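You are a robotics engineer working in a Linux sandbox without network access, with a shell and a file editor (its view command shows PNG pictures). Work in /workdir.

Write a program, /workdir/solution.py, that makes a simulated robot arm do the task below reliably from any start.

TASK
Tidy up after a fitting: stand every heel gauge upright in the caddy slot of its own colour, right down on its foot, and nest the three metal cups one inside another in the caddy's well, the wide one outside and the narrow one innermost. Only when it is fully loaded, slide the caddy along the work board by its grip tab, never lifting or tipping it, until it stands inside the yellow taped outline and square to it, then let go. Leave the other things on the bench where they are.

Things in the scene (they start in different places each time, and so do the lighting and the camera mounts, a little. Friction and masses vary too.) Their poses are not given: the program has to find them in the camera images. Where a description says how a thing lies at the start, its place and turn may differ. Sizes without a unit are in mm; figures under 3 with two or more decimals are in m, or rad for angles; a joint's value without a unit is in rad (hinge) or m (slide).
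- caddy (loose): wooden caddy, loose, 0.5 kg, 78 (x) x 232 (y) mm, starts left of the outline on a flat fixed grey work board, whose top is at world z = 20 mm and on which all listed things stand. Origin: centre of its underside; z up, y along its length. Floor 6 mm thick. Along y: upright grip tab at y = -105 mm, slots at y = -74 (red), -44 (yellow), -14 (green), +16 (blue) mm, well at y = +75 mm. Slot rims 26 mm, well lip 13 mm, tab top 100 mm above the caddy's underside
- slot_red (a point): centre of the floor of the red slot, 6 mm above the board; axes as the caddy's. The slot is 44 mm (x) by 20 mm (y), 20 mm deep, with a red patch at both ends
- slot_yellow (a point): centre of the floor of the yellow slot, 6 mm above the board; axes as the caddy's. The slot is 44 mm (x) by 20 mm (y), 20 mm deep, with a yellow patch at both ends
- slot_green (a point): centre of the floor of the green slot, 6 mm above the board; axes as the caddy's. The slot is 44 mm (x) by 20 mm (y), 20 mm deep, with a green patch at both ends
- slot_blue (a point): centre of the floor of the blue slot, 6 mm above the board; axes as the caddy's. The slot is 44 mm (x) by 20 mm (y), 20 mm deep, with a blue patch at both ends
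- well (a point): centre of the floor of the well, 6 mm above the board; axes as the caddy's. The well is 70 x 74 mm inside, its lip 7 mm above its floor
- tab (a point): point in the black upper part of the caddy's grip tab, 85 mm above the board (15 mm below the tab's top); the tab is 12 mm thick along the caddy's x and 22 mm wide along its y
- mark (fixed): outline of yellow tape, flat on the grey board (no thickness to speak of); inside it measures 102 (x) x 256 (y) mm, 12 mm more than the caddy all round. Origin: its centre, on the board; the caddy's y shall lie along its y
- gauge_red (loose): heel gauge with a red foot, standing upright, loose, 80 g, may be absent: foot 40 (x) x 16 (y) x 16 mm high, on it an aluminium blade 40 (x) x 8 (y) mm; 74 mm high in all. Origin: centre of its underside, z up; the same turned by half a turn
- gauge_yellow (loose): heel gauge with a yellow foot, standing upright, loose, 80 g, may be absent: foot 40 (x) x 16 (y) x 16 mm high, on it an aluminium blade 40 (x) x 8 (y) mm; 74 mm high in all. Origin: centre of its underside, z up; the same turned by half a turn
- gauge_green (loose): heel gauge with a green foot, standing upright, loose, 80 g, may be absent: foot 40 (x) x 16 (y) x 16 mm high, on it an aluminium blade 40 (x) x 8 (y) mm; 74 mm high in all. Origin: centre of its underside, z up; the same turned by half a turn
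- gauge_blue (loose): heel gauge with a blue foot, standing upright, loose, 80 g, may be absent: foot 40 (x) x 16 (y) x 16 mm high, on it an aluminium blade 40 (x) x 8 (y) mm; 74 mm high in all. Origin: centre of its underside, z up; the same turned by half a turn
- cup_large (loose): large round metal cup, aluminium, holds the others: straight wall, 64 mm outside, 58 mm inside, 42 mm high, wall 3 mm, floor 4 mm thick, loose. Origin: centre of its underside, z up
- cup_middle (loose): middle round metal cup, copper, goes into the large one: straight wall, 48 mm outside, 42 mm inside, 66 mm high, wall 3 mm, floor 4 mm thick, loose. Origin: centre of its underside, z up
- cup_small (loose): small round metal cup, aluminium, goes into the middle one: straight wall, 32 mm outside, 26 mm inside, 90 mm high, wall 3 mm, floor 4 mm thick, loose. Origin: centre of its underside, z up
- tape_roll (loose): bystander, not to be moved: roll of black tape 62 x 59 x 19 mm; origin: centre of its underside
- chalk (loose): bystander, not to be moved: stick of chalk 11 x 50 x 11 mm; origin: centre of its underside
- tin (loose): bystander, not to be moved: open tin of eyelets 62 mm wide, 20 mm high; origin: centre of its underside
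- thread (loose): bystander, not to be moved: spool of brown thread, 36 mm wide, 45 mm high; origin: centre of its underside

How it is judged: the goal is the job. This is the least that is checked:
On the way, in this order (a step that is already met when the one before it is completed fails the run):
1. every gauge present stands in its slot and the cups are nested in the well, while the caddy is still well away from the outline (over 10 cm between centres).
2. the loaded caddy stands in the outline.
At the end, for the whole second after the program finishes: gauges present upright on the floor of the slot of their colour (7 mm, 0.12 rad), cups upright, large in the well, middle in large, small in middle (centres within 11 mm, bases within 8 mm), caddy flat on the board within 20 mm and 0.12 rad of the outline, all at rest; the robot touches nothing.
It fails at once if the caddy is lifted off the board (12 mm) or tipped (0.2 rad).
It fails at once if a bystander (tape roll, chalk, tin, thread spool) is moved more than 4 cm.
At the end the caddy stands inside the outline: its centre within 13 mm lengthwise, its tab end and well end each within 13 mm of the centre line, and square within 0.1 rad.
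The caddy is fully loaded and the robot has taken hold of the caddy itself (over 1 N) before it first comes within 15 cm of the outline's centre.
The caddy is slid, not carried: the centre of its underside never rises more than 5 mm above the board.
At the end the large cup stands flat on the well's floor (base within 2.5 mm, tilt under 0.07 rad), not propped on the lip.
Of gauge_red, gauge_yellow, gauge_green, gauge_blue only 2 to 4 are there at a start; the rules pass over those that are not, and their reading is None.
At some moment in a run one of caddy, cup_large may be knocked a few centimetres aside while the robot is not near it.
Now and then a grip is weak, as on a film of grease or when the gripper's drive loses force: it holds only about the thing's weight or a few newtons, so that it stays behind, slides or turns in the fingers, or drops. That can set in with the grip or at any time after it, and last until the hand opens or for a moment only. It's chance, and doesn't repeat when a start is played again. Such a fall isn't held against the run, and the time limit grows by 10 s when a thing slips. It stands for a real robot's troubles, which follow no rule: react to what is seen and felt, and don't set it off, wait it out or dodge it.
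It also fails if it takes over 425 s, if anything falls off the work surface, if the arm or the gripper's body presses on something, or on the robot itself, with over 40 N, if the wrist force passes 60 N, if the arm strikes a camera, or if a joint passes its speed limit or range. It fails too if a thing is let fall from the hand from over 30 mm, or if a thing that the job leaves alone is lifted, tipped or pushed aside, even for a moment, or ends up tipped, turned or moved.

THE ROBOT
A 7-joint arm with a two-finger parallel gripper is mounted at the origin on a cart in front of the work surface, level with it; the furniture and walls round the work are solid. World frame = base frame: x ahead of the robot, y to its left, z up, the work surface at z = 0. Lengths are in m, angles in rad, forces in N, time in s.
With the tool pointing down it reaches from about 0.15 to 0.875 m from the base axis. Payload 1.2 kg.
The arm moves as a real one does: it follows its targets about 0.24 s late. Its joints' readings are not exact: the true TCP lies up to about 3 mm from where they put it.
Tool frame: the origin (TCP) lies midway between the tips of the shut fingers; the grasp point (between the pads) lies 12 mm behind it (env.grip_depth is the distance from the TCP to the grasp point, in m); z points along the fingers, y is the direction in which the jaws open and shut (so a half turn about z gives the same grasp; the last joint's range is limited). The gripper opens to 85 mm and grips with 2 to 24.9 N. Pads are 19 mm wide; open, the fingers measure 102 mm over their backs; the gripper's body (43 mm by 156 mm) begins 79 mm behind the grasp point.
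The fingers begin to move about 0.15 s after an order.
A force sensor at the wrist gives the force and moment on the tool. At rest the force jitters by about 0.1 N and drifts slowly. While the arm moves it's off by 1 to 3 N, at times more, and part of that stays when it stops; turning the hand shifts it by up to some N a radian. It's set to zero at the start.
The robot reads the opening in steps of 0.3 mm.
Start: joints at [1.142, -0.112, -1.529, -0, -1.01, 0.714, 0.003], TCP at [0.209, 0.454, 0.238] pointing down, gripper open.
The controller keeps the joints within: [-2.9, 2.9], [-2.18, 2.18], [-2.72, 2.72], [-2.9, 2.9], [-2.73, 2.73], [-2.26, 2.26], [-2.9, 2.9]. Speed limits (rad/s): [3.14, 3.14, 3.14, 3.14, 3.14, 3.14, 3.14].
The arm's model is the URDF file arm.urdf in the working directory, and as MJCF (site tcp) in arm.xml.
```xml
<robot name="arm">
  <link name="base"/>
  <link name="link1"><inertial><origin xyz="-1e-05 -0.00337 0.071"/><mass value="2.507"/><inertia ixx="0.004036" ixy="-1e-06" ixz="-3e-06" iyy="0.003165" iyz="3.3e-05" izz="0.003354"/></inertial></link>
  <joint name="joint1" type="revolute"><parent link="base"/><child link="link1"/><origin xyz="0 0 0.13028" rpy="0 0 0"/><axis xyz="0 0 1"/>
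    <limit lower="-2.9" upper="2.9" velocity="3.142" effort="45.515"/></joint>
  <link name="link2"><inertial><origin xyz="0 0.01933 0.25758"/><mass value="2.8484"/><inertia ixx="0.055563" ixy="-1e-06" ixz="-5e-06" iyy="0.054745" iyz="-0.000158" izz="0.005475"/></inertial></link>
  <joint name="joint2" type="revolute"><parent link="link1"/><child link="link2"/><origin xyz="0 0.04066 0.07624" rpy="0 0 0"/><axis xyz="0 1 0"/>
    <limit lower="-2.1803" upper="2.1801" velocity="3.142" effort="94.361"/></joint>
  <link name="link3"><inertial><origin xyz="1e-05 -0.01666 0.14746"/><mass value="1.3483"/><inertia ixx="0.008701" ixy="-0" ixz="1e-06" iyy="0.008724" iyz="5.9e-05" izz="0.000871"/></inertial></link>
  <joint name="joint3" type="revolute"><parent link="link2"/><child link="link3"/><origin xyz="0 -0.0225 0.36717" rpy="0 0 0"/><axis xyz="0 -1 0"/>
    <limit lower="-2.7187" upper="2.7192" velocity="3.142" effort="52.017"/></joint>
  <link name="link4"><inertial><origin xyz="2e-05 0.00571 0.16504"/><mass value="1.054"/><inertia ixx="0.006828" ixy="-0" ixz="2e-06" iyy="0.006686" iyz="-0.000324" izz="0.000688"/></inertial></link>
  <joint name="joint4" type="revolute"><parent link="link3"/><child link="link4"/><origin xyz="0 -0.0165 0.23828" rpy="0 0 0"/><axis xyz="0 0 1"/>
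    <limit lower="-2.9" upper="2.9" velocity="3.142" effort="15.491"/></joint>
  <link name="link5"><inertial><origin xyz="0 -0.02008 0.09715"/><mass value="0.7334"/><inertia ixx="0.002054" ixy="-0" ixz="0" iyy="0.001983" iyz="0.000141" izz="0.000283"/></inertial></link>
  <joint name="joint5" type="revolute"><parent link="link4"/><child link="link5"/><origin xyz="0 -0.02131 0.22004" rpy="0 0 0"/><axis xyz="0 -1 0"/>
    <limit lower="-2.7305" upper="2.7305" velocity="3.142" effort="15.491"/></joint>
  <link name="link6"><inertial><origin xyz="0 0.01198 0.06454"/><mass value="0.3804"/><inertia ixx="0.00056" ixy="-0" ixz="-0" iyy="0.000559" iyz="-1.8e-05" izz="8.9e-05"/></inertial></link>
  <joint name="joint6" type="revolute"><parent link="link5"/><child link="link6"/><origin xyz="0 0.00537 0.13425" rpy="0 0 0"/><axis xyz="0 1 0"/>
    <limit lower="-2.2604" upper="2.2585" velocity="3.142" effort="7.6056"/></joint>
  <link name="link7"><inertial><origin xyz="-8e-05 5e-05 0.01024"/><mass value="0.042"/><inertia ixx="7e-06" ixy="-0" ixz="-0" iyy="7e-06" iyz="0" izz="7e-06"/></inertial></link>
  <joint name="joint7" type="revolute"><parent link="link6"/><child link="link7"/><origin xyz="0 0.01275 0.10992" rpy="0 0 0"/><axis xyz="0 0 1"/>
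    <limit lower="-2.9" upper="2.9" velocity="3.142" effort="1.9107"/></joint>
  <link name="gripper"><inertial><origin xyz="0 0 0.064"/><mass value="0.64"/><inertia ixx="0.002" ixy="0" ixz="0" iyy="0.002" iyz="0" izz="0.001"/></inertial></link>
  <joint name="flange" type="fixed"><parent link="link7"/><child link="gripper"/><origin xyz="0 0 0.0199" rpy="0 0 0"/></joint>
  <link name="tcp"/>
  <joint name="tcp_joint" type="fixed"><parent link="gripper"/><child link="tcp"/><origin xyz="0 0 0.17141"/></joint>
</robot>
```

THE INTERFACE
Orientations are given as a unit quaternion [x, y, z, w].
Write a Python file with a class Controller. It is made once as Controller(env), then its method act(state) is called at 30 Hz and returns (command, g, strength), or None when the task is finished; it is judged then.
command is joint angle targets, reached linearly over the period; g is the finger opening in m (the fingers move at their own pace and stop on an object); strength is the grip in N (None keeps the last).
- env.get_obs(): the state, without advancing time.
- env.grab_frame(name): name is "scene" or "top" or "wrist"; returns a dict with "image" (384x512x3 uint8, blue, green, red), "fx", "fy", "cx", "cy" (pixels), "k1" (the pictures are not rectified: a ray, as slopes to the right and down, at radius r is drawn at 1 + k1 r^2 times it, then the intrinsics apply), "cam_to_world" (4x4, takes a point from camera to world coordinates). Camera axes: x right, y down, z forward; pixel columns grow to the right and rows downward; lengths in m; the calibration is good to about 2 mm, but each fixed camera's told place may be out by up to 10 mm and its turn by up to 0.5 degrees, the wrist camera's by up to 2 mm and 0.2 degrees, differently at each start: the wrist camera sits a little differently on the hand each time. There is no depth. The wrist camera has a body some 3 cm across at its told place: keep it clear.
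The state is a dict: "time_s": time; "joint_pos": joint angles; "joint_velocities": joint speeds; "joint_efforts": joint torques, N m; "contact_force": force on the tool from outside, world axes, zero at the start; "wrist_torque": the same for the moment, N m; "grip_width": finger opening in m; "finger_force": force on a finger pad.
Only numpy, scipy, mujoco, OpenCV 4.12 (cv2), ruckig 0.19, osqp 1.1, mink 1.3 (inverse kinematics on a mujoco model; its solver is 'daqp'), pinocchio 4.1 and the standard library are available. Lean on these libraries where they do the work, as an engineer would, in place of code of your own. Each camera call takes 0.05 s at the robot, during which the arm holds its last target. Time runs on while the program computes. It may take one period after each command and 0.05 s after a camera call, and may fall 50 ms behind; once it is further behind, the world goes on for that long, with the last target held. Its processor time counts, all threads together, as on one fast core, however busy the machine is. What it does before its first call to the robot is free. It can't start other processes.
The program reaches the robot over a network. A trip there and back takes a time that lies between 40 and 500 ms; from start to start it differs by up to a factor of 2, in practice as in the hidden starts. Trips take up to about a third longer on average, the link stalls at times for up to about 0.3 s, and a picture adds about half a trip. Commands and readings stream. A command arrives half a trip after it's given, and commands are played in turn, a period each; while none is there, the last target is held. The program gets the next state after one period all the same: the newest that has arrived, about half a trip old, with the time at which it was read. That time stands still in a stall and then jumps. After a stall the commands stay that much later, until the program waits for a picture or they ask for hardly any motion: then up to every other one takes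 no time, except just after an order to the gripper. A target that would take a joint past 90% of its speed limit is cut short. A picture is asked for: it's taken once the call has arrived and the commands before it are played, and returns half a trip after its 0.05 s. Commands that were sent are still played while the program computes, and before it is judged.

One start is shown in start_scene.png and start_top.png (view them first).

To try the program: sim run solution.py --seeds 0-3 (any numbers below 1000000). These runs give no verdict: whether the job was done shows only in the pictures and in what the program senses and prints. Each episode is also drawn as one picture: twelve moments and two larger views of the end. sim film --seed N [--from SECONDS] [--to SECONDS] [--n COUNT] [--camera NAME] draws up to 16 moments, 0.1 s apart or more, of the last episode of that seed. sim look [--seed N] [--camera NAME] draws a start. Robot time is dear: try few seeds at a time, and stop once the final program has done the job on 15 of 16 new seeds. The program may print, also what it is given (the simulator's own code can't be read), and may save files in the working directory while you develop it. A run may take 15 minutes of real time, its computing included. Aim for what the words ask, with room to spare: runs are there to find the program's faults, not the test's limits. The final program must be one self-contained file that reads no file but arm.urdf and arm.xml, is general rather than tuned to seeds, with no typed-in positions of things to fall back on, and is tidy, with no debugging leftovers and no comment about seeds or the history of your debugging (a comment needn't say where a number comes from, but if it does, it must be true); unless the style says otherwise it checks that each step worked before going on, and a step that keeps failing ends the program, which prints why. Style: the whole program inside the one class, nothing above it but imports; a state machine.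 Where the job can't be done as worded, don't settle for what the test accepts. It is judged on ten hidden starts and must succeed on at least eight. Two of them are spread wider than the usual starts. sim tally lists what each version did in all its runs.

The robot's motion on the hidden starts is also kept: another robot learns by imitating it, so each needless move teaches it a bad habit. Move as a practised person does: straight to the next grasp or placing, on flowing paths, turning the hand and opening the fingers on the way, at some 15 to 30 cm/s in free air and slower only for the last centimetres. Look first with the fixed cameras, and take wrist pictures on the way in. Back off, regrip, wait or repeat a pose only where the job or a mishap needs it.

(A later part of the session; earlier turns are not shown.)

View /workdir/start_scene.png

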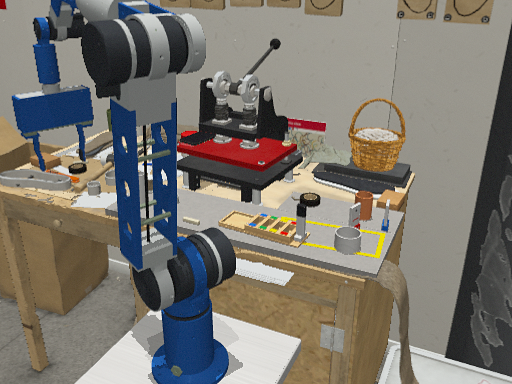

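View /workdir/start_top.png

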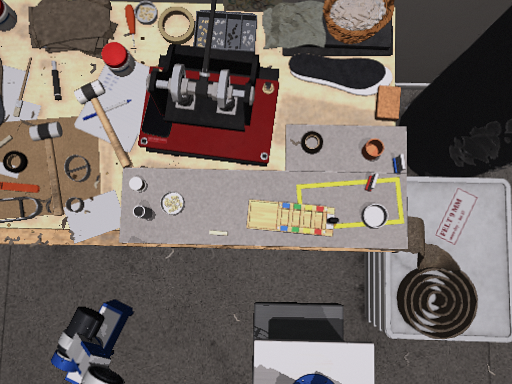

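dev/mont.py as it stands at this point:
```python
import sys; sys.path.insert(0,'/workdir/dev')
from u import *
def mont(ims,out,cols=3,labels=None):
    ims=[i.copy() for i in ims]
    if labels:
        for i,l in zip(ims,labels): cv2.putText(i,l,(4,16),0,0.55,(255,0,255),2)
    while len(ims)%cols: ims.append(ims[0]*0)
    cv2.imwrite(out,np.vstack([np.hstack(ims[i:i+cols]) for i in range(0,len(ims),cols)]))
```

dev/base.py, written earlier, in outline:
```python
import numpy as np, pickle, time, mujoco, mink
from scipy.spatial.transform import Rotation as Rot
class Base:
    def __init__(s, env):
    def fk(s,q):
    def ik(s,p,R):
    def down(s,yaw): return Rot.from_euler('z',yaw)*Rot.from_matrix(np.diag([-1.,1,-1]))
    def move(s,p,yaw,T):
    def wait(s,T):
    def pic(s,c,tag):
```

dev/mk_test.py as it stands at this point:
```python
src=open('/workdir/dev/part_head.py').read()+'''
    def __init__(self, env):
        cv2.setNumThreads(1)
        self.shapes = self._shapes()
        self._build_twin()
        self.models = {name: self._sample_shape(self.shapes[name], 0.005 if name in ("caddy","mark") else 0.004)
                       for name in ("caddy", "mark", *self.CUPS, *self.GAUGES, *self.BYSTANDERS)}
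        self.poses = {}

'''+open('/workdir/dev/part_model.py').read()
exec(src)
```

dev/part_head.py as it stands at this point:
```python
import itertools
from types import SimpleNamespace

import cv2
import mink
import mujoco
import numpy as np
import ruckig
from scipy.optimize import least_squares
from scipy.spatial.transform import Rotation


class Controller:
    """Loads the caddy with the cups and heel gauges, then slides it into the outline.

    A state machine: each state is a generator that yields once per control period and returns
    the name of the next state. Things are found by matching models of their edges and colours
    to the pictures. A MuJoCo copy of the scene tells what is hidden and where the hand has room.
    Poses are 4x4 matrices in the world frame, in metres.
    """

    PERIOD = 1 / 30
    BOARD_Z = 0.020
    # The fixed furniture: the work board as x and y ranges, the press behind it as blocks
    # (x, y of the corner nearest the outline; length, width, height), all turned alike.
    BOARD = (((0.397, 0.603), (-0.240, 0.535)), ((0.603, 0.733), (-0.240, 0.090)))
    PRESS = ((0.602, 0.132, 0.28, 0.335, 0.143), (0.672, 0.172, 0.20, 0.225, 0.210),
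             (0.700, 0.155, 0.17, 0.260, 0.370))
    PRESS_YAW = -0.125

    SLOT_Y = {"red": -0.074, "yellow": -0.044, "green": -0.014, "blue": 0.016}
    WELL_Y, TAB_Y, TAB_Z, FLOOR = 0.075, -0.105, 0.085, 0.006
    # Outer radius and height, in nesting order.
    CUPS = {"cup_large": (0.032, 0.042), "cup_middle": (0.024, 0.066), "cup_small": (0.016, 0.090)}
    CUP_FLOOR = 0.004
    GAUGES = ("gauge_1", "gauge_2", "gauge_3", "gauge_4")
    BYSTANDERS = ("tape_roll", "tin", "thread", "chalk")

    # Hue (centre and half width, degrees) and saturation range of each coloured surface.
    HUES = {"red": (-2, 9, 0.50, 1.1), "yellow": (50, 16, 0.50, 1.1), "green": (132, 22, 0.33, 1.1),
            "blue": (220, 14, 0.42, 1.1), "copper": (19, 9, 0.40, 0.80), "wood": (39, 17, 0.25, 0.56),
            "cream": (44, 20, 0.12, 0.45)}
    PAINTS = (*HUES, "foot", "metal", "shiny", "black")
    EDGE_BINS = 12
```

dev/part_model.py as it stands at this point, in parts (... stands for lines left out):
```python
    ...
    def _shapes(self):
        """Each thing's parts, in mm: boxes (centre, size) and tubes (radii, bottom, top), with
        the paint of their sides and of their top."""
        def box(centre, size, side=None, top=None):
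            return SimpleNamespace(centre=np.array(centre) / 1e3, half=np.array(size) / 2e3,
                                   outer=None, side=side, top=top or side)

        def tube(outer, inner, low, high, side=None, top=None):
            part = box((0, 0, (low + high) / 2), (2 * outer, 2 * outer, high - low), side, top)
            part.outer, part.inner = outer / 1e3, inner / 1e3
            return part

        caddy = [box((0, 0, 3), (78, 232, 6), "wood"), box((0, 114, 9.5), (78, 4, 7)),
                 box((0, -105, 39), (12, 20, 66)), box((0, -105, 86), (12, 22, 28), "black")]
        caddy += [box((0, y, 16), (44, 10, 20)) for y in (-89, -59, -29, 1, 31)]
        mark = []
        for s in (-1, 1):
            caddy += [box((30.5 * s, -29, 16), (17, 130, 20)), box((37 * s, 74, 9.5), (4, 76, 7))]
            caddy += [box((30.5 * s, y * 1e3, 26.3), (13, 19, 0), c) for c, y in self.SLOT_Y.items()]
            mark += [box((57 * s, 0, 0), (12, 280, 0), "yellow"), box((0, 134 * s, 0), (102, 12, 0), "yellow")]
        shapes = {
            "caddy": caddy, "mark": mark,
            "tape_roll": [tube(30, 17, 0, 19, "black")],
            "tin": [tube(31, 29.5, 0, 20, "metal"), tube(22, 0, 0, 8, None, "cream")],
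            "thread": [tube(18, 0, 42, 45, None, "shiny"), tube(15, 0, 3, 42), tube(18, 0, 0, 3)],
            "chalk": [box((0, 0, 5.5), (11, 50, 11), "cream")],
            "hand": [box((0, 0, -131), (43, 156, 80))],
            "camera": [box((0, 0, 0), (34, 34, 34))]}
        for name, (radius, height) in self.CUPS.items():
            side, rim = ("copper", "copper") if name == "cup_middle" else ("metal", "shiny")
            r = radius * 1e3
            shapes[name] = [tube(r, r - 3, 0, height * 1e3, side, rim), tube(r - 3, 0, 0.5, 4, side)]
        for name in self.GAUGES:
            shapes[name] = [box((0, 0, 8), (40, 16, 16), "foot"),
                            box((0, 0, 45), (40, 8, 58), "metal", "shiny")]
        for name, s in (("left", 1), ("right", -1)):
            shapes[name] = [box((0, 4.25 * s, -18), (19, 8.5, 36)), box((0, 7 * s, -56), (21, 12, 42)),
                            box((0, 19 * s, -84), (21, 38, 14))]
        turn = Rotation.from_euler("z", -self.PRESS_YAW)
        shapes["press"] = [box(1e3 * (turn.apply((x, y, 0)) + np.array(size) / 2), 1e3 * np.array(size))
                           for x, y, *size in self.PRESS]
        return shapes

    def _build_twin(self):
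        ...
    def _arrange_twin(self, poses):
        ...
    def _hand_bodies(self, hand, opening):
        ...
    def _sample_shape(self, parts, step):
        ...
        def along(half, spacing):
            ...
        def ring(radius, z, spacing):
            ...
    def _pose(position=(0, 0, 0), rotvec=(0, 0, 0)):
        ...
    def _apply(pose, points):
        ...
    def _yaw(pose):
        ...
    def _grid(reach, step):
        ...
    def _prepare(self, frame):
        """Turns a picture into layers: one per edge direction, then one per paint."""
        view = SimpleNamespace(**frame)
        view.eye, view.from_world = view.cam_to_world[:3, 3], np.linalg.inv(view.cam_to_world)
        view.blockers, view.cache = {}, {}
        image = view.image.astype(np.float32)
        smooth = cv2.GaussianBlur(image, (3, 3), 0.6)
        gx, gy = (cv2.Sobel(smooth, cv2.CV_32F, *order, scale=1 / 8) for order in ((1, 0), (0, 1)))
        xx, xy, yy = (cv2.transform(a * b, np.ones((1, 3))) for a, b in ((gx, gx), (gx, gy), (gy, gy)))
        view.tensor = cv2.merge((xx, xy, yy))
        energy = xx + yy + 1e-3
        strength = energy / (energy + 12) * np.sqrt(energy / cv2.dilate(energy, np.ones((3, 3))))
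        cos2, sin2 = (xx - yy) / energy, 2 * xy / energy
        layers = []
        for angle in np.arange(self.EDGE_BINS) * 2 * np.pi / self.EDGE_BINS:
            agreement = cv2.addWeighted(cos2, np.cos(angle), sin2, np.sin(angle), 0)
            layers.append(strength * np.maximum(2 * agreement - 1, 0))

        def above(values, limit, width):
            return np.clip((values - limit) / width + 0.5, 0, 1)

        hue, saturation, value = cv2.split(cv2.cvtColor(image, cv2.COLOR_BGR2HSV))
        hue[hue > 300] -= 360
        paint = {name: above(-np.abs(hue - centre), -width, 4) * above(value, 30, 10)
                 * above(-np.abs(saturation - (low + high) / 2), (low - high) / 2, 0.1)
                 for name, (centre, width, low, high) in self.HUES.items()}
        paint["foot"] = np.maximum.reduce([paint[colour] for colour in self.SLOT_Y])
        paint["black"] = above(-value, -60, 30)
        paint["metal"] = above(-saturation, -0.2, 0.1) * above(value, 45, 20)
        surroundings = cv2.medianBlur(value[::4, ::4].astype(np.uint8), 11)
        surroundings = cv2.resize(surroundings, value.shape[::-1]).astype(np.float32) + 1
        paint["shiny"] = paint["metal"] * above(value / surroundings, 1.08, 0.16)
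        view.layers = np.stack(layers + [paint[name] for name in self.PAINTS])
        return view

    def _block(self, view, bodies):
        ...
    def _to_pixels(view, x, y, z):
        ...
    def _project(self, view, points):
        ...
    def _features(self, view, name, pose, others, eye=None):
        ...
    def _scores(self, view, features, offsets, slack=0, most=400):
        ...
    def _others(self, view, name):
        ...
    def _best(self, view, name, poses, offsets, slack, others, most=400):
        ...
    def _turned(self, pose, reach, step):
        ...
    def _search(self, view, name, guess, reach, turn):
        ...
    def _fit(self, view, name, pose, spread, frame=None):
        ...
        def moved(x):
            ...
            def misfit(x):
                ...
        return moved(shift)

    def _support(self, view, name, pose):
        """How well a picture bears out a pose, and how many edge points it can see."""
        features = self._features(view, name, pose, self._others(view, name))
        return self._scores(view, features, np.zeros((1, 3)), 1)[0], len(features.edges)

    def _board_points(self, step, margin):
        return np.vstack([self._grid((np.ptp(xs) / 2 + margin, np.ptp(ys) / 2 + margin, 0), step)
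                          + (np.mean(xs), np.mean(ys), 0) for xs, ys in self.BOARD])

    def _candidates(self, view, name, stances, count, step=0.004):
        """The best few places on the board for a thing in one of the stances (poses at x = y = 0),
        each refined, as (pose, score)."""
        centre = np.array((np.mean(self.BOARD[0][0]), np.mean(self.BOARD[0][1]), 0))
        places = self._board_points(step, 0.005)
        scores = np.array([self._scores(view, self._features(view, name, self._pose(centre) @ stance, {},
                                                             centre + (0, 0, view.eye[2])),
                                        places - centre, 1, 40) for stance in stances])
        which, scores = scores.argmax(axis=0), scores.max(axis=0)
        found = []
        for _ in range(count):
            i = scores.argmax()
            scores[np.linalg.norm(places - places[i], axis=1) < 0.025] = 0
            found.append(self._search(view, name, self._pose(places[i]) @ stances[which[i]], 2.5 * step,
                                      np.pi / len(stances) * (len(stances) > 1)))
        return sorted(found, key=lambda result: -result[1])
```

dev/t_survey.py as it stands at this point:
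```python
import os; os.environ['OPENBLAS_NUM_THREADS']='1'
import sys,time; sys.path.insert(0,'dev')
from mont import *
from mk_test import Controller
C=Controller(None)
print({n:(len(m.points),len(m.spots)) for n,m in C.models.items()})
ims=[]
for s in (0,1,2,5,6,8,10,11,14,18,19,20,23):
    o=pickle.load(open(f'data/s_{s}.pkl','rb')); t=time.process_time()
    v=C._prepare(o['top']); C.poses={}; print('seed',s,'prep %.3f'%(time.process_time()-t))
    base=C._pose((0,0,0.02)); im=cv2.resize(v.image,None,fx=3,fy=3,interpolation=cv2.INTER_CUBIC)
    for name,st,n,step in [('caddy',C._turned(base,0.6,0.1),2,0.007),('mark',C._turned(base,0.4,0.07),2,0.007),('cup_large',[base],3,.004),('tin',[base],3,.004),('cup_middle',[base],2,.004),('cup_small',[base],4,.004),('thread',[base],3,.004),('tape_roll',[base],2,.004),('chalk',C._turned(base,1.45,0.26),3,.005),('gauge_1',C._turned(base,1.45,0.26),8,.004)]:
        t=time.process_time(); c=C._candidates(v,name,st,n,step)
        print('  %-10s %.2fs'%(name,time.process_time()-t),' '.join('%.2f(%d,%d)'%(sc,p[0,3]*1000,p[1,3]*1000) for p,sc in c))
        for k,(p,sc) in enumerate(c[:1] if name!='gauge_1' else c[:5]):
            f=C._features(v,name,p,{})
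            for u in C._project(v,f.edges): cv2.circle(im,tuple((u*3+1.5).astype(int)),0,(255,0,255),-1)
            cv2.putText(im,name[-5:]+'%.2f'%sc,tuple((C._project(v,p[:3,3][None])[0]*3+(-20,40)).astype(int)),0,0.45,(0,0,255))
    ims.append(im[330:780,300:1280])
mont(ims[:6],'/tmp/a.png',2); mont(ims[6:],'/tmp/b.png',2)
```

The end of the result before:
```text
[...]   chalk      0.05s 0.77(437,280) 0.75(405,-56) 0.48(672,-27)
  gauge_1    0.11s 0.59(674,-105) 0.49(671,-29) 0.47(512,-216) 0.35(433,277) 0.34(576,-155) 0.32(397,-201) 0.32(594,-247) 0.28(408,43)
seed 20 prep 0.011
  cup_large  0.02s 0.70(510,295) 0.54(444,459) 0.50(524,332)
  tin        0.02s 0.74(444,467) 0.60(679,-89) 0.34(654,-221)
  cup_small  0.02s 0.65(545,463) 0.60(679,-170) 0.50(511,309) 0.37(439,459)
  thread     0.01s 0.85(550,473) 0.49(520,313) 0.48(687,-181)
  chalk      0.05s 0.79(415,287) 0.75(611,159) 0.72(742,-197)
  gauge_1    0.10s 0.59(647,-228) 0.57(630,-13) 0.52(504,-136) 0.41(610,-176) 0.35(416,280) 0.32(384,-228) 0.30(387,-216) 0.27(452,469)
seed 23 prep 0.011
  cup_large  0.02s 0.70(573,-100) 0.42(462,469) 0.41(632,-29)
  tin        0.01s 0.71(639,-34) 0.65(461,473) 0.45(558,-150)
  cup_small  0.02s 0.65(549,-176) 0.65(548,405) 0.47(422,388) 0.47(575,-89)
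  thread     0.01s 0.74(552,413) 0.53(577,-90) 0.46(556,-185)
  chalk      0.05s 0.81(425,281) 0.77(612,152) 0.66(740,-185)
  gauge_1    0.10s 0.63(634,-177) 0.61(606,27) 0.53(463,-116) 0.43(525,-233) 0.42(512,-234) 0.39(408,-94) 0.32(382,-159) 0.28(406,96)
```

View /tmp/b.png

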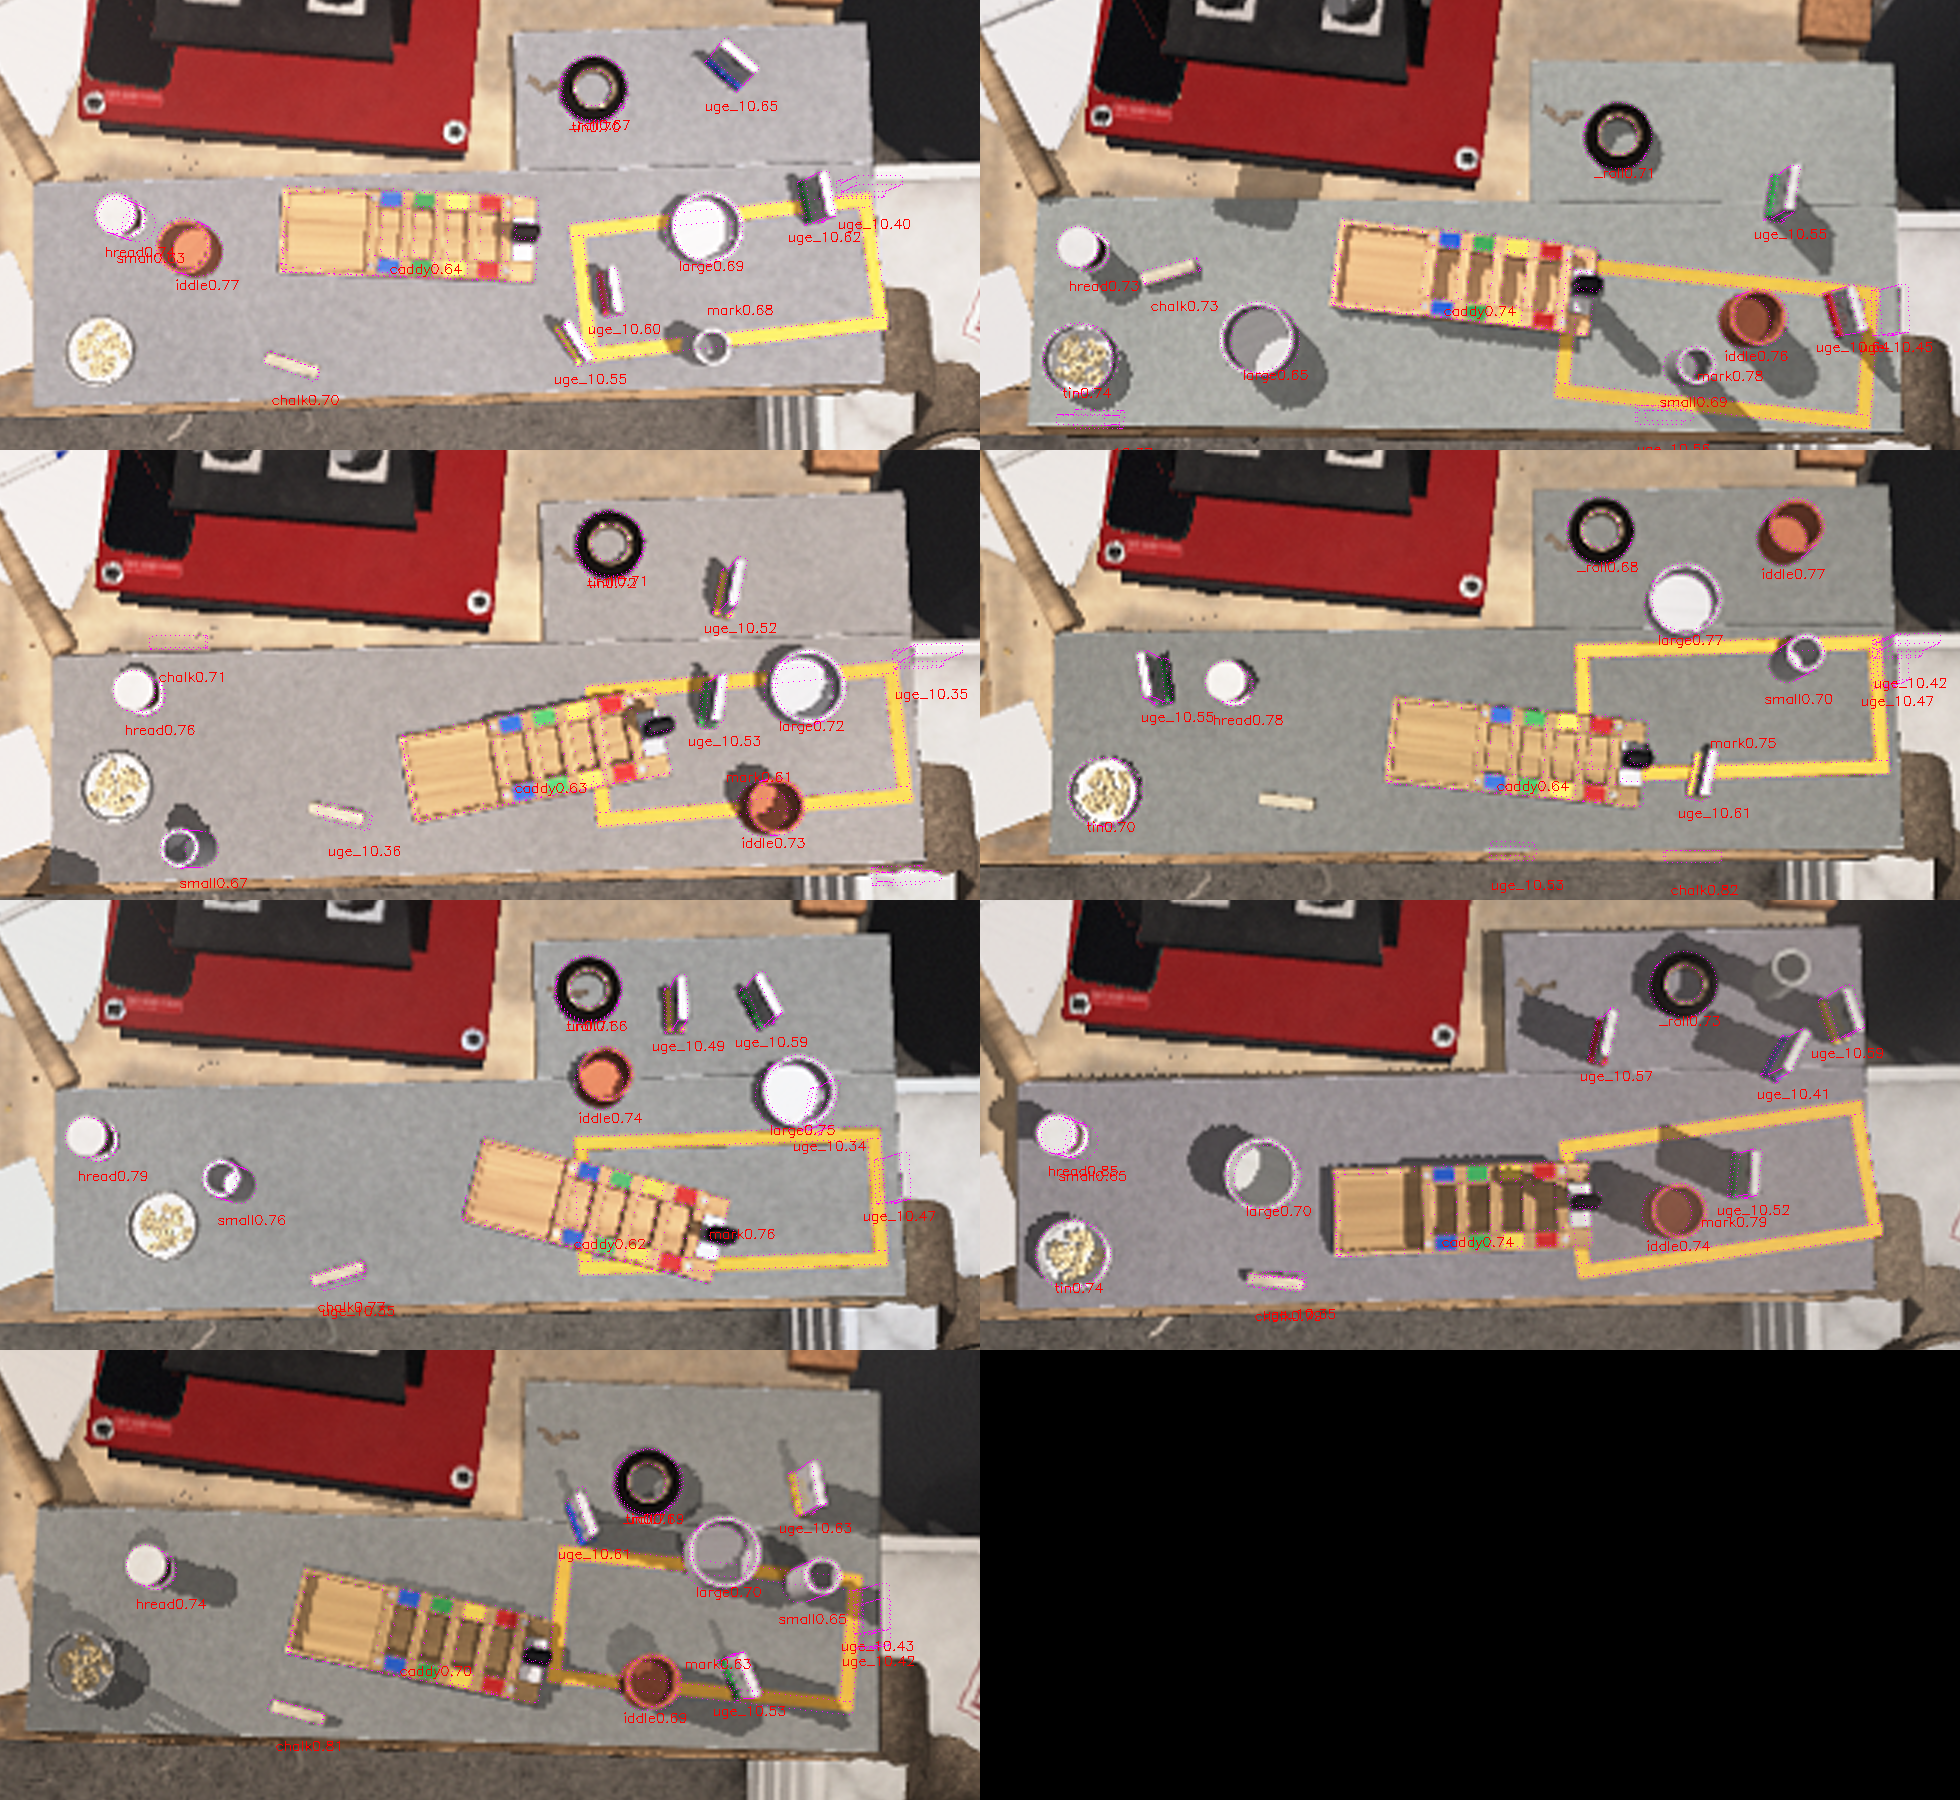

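```bash
cd /workdir; python - <<'E'
p='dev/part_head.py'; s=open(p).read()
s=s.replace('''("gauge_1", "gauge_2", "gauge_3", "gauge_4")''','''tuple("gauge_" + colour for colour in SLOT_Y)''').replace('"foot", "metal"','"metal"')
open(p,'w').write(s)
p='dev/part_model.py'; s=open(p).read()
s=s.replace('''        for name in self.GAUGES:
            shapes[name] = [box((0, 0, 8), (40, 16, 16), "foot"),''','''        for name, colour in zip(self.GAUGES, self.SLOT_Y):
            shapes[name] = [box((0, 0, 8), (40, 16, 16), colour),''')
s=s.replace('''        paint["foot"] = np.maximum.reduce([paint[colour] for colour in self.SLOT_Y])\n''','')
s=s.replace('''        turn = Rotation.from_euler("z", -self.PRESS_YAW)''','''        shapes["board"] = [box((1e3 * np.mean(xs), 1e3 * np.mean(ys), 10), (1e3 * np.ptp(xs), 1e3 * np.ptp(ys), 20),
                               "metal") for xs, ys in self.BOARD]
        turn = Rotation.from_euler("z", -self.PRESS_YAW)''')
s=s.replace('''    def _board_points(self, step, margin):
        return np.vstack([self._grid((np.ptp(xs) / 2 + margin, np.ptp(ys) / 2 + margin, 0), step)
                          + (np.mean(xs), np.mean(ys), 0) for xs, ys in self.BOARD])
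''','''    def _register(self, view):
        """Corrects a fixed camera's told pose by fitting the board's edges."""
        camera = view.cam_to_world
        offsets = self._grid((0.03, 0.03, 0), 0.002) @ camera[:3, :3].T
        board, _ = self._best(view, "board", [np.eye(4)], offsets, 1, self._others(view, "board"))
        board = self._fit(view, "board", board, (0.005,) * 3 + (0.004,) * 3, camera)
        view.cam_to_world = np.linalg.inv(board) @ camera
        view.eye, view.from_world = view.cam_to_world[:3, 3], np.linalg.inv(view.cam_to_world)

    def _on_board(self, points, margin):
        """Which points lie at least `margin` inside the board's edges."""
        def inside(x, y):
            return np.any([(x >= xs[0]) & (x <= xs[1]) & (y >= ys[0]) & (y <= ys[1]) for xs, ys in self.BOARD], axis=0)

        return np.all([inside(points[..., 0] + a, points[..., 1] + b)
                       for a, b in itertools.product((-margin, margin), repeat=2)], axis=0)
''')
s=s.replace('''        centre = np.array((np.mean(self.BOARD[0][0]), np.mean(self.BOARD[0][1]), 0))
        places = self._board_points(step, 0.005)
''','''        low, high = np.min(self.BOARD, axis=(0, 2)), np.max(self.BOARD, axis=(0, 2))
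        centre = np.r_[(low + high) / 2, 0]
        places = centre + self._grid((*(high - low) / 2, 0), step)
        places = places[self._on_board(places, 0.010)]
''')
open(p,'w').write(s)
p='dev/mk_test.py'; s=open(p).read()
s=s.replace('0.005 if name in ("caddy","mark") else 0.004','{"caddy":0.005,"mark":0.005,"board":0.015}.get(name,0.004)').replace('for name in ("caddy", "mark", *self','for name in ("board", "caddy", "mark", *self')
open(p,'w').write(s)
E
cat > dev/t_reg.py <<'E'
import os; os.environ['OPENBLAS_NUM_THREADS']='1'
import sys,time; sys.path.insert(0,'dev')
from mont import *
from mk_test import Controller
C=Controller(None)
ims=[];acc=[];offs=[]
for s in (0,1,2,5,6,8,10,11,14,18,19,20,23):
    o=pickle.load(open(f'data/s_{s}.pkl','rb')); t=time.process_time()
    C.poses={'press':C._pose(rotvec=(0,0,C.PRESS_YAW))}
    V=[]
    for c in ('top','scene'):
        v=C._prepare(o[c]); T=v.cam_to_world.copy(); C._register(v); V.append(v)
        d=C._apply(v.cam_to_world@np.linalg.inv(T),np.array([.52,.1,.02]))-[.52,.1,.02]
        print(s,c,d*1000,C._support(v,'board',np.eye(4)),end=' | ')
        offs.append(d)
    base=C._pose((0,0,0.02))
    p,sc=C._candidates(V[0],'caddy',C._turned(base,0.6,0.1),2,0.007)[0]
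    p=C._fit(V[0],'caddy',p,(.003,.003,1e-5,1e-5,1e-5,.02)); q,sc2=C._search(V[1],'caddy',p,0.015,0.03); q=C._fit(V[1],'caddy',q,(.003,.003,1e-5,1e-5,1e-5,.02))
    print((q-p)[:2,3]*1000,'%.2f'%sc2)
    acc.append(ortho(dict(o['top'],cam_to_world=V[0].cam_to_world),0.02,0.37,0.77,-0.28,0.57,0.0005).astype(float))
    im=cv2.resize(V[1].image,None,fx=3,fy=3,interpolation=cv2.INTER_CUBIC)
    for n,pp in (('board',np.eye(4)),('caddy',p)):
        for u in C._project(V[1],C._features(V[1],n,pp,C._others(V[1],n)).edges): cv2.circle(im,tuple((u*3+1.5).astype(int)),1,(255,0,255),-1)
    part=C.shapes['press']
    for pt in part:
        for u in C._project(V[1],C._apply(C.poses['press'],pt.centre+C._grid((1,1,1),1)*pt.half)): cv2.circle(im,tuple((u*3+1.5).astype(int)),3,(0,255,0),-1)
    ims.append(im[150:880,280:1280])
print(np.mean(offs[::2],0),np.mean(offs[1::2],0))
im=np.mean(acc,0).astype(np.uint8)
for xs,ys in C.BOARD: cv2.rectangle(im,(round((0.57-ys[0])/.0005),round((0.77-xs[0])/.0005)),(round((0.57-ys[1])/.0005),round((0.77-xs[1])/.0005)),(255,0,255),1)
cv2.imwrite('/tmp/a.png',im); mont(ims[:4],'/tmp/b.png',2)
E
python dev/t_reg.py
```

View /tmp/a.png

View /tmp/b.png

```text
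0 top [-8.0391  2.3795 -0.5153] (np.float64(0.9365556083763842), 205) | 0 scene [-3.3934 10.9018 -1.3937] (np.float64(0.7278935906149151), 274) | [0.6798 3.7709] 0.59
1 top [ 3.017  -6.2948  6.4373] (np.float64(0.9075634314316972), 206) | 1 scene [-10.0044  -2.6736   3.4244] (np.float64(0.7351436222725738), 274) | [ 1.9577 -5.8078] 0.62
2 top [-11.3071   1.8224  -4.8577] (np.float64(0.8935639844346781), 206) | 2 scene [ 2.1062 -3.827   0.8364] (np.float64(0.705182313617545), 274) | [1.1178 0.2403] 0.63
5 top [3.0207 8.5546 2.7849] (np.float64(0.9243742458182176), 206) | 5 scene [-12.9567  -5.5648   8.8145] (np.float64(0.7453304686699767), 274) | [-4.0116 -5.9986] 0.68
6 top [-3.746   9.7513  0.5828] (np.float64(0.9271224535025624), 206) | 6 scene [-2.6188 -3.0267 -8.5863] (np.float64(0.7426200928713342), 274) | [-0.4091 -0.6273] 0.54
8 top [-2.6782  7.2708  2.1244] (np.float64(0.9202604664788794), 206) | 8 scene [-17.7978   0.7337   0.6818] (np.float64(0.6976561820107747), 274) | [ 0.6214 -0.7352] 0.51
10 top [-2.8251  1.5369  3.6213] (np.float64(0.9308208057344771), 206) | 10 scene [-6.9963  2.3066 -7.3466] (np.float64(0.703831640018894), 274) | [ 1.4963 -0.2683] 0.52
11 top [9.3929 5.9566 4.6047] (np.float64(0.9055983509547545), 206) | 11 scene [2.6672 4.0306 8.3554] (np.float64(0.7258365177175286), 274) | [-3.0023  0.791 ] 0.65
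14 top [-1.514  -1.7008  0.4132] (np.float64(0.9154926040678539), 206) | 14 scene [ 1.0086 -5.5918 -5.4044] (np.float64(0.7404495573002379), 274) | [ 1.715  -3.0602] 0.46
18 top [-7.1118 -4.1657 11.2042] (np.float64(0.9213471297265485), 206) | 18 scene [-10.0809   9.7139   1.8185] (np.float64(0.7729946765532354), 274) | [1.4992 1.5645] 0.55
19 top [-10.9447  -7.196    6.5261] (np.float64(0.905376179322019), 205) | 19 scene [ 4.8589 -4.0506  8.9098] (np.float64(0.7106112607264095), 274) | [1.0074 1.2126] 0.66
20 top [ 1.1918 16.2684 -0.6325] (np.float64(0.9326550223911276), 206) | 20 scene [-8.9311 14.3576 -4.9406] (np.float64(0.7197152503811566), 274) | [0.294  2.3881] 0.60
23 top [-4.266   6.1451 -1.192 ] (np.float64(0.8956585656299865), 195) | 23 scene [-0.1709  6.0038 -3.3486] (np.float64(0.7702730279978418), 274) | [0.7684 5.03  ] 0.59
[-0.0028  0.0031  0.0024] [-0.0048  0.0018  0.0001]
```

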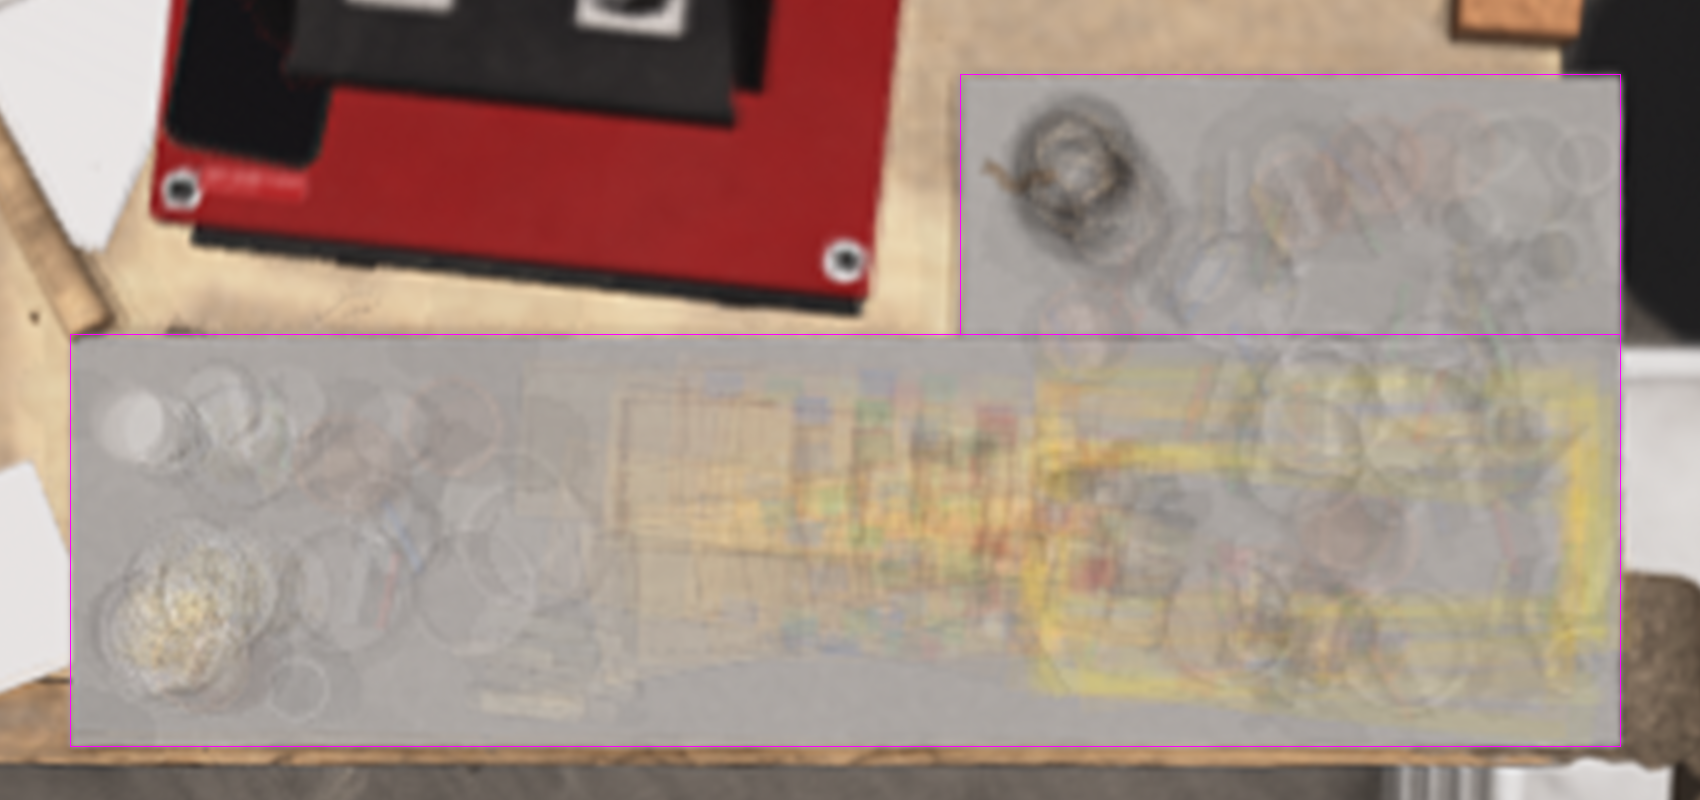

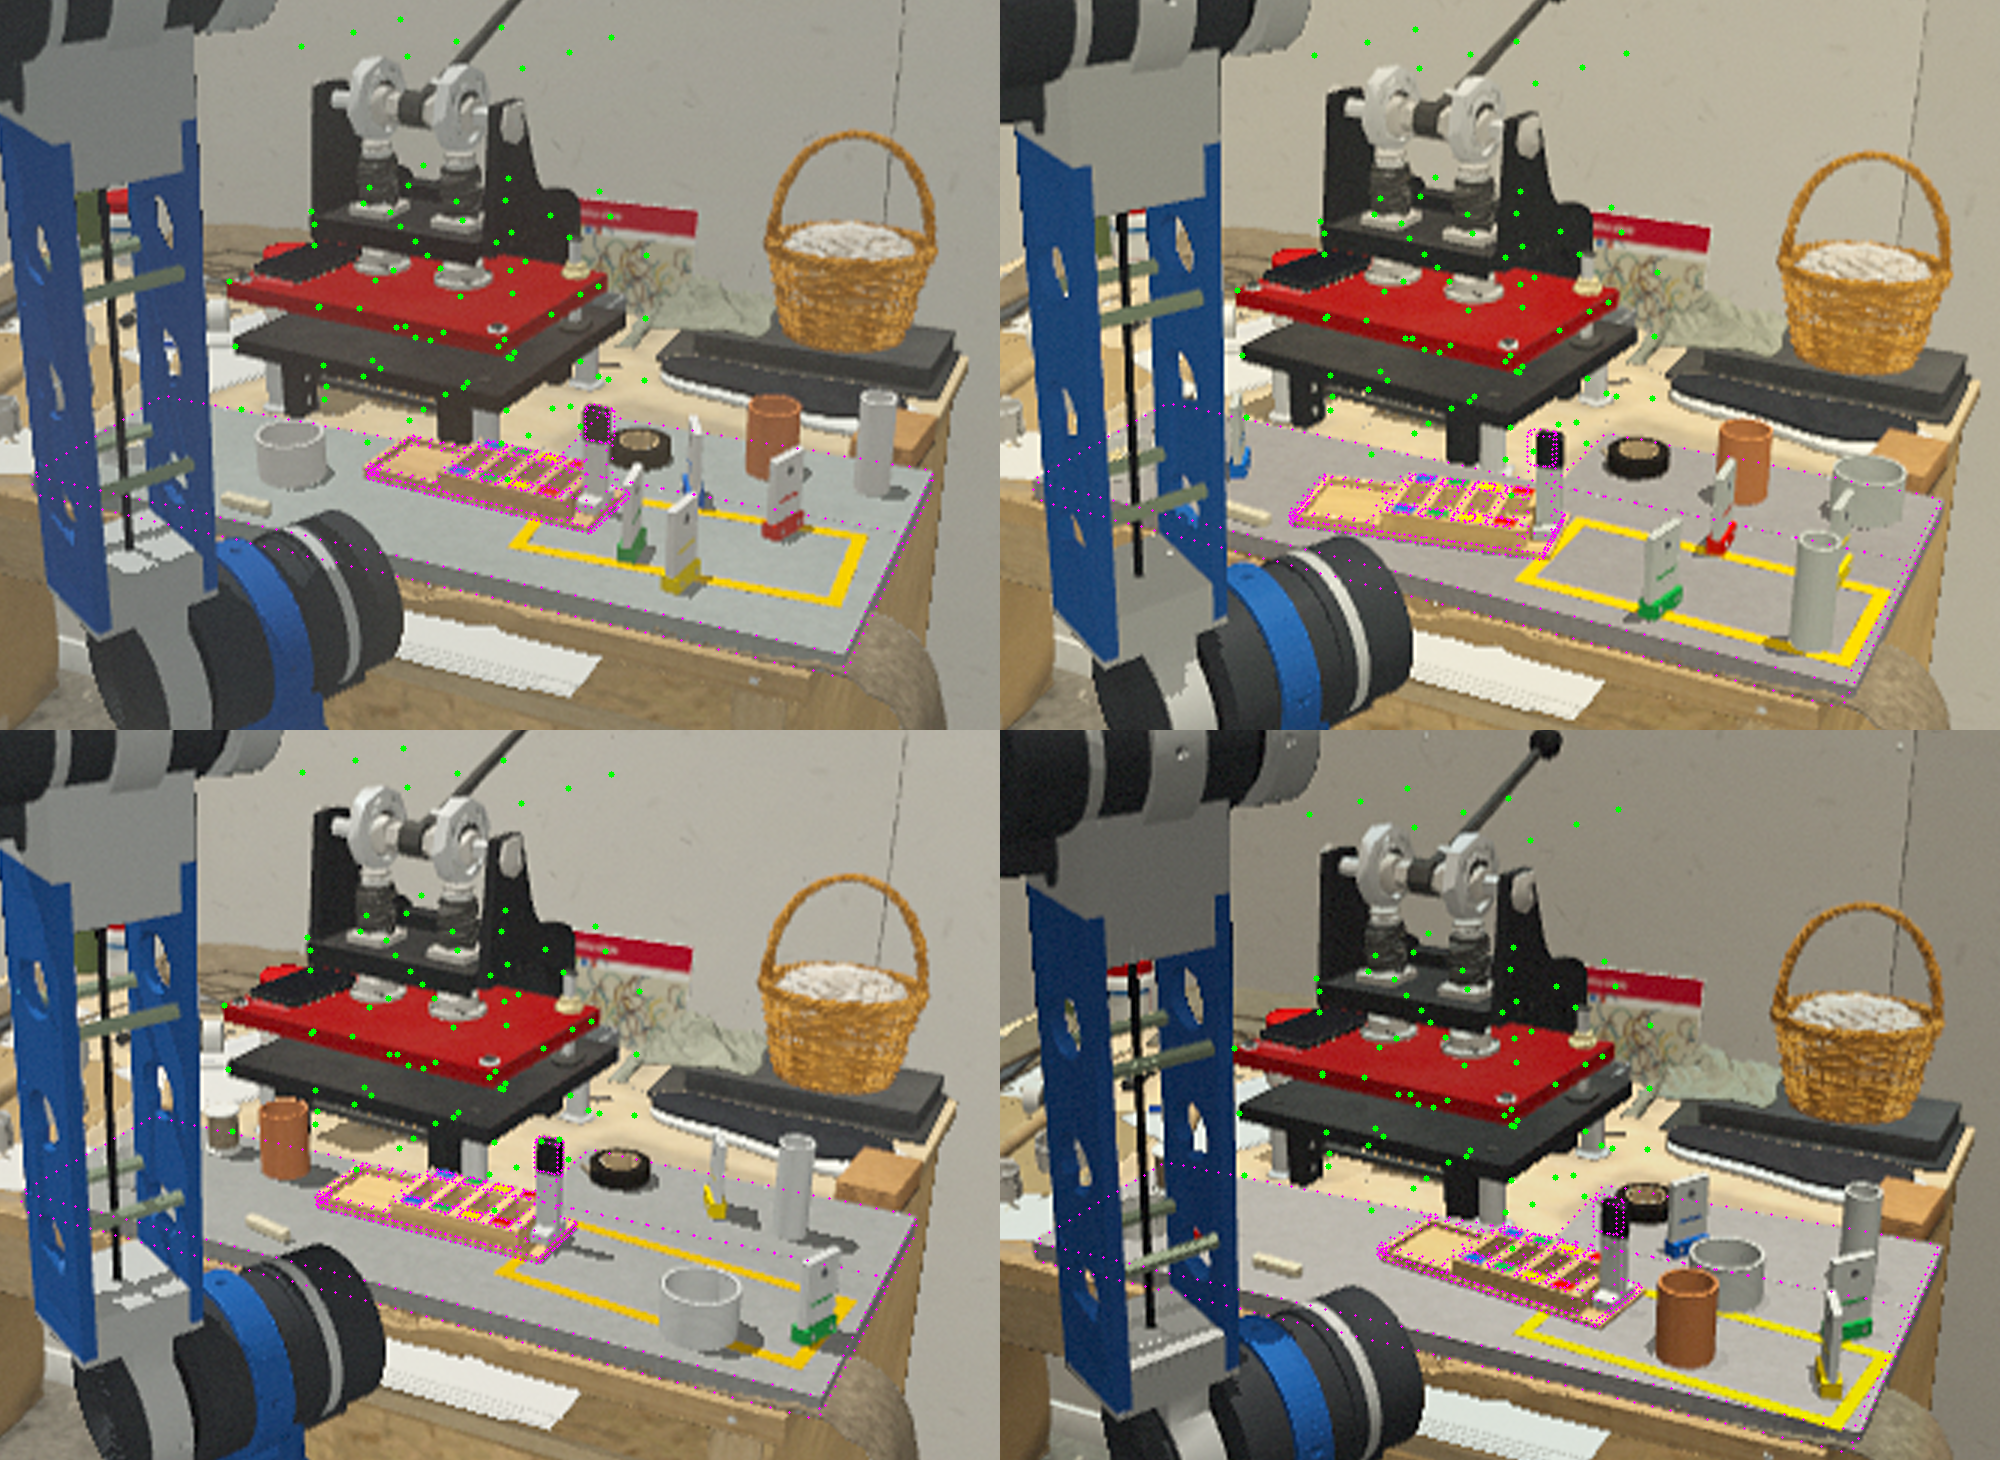

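View /tmp/a.png

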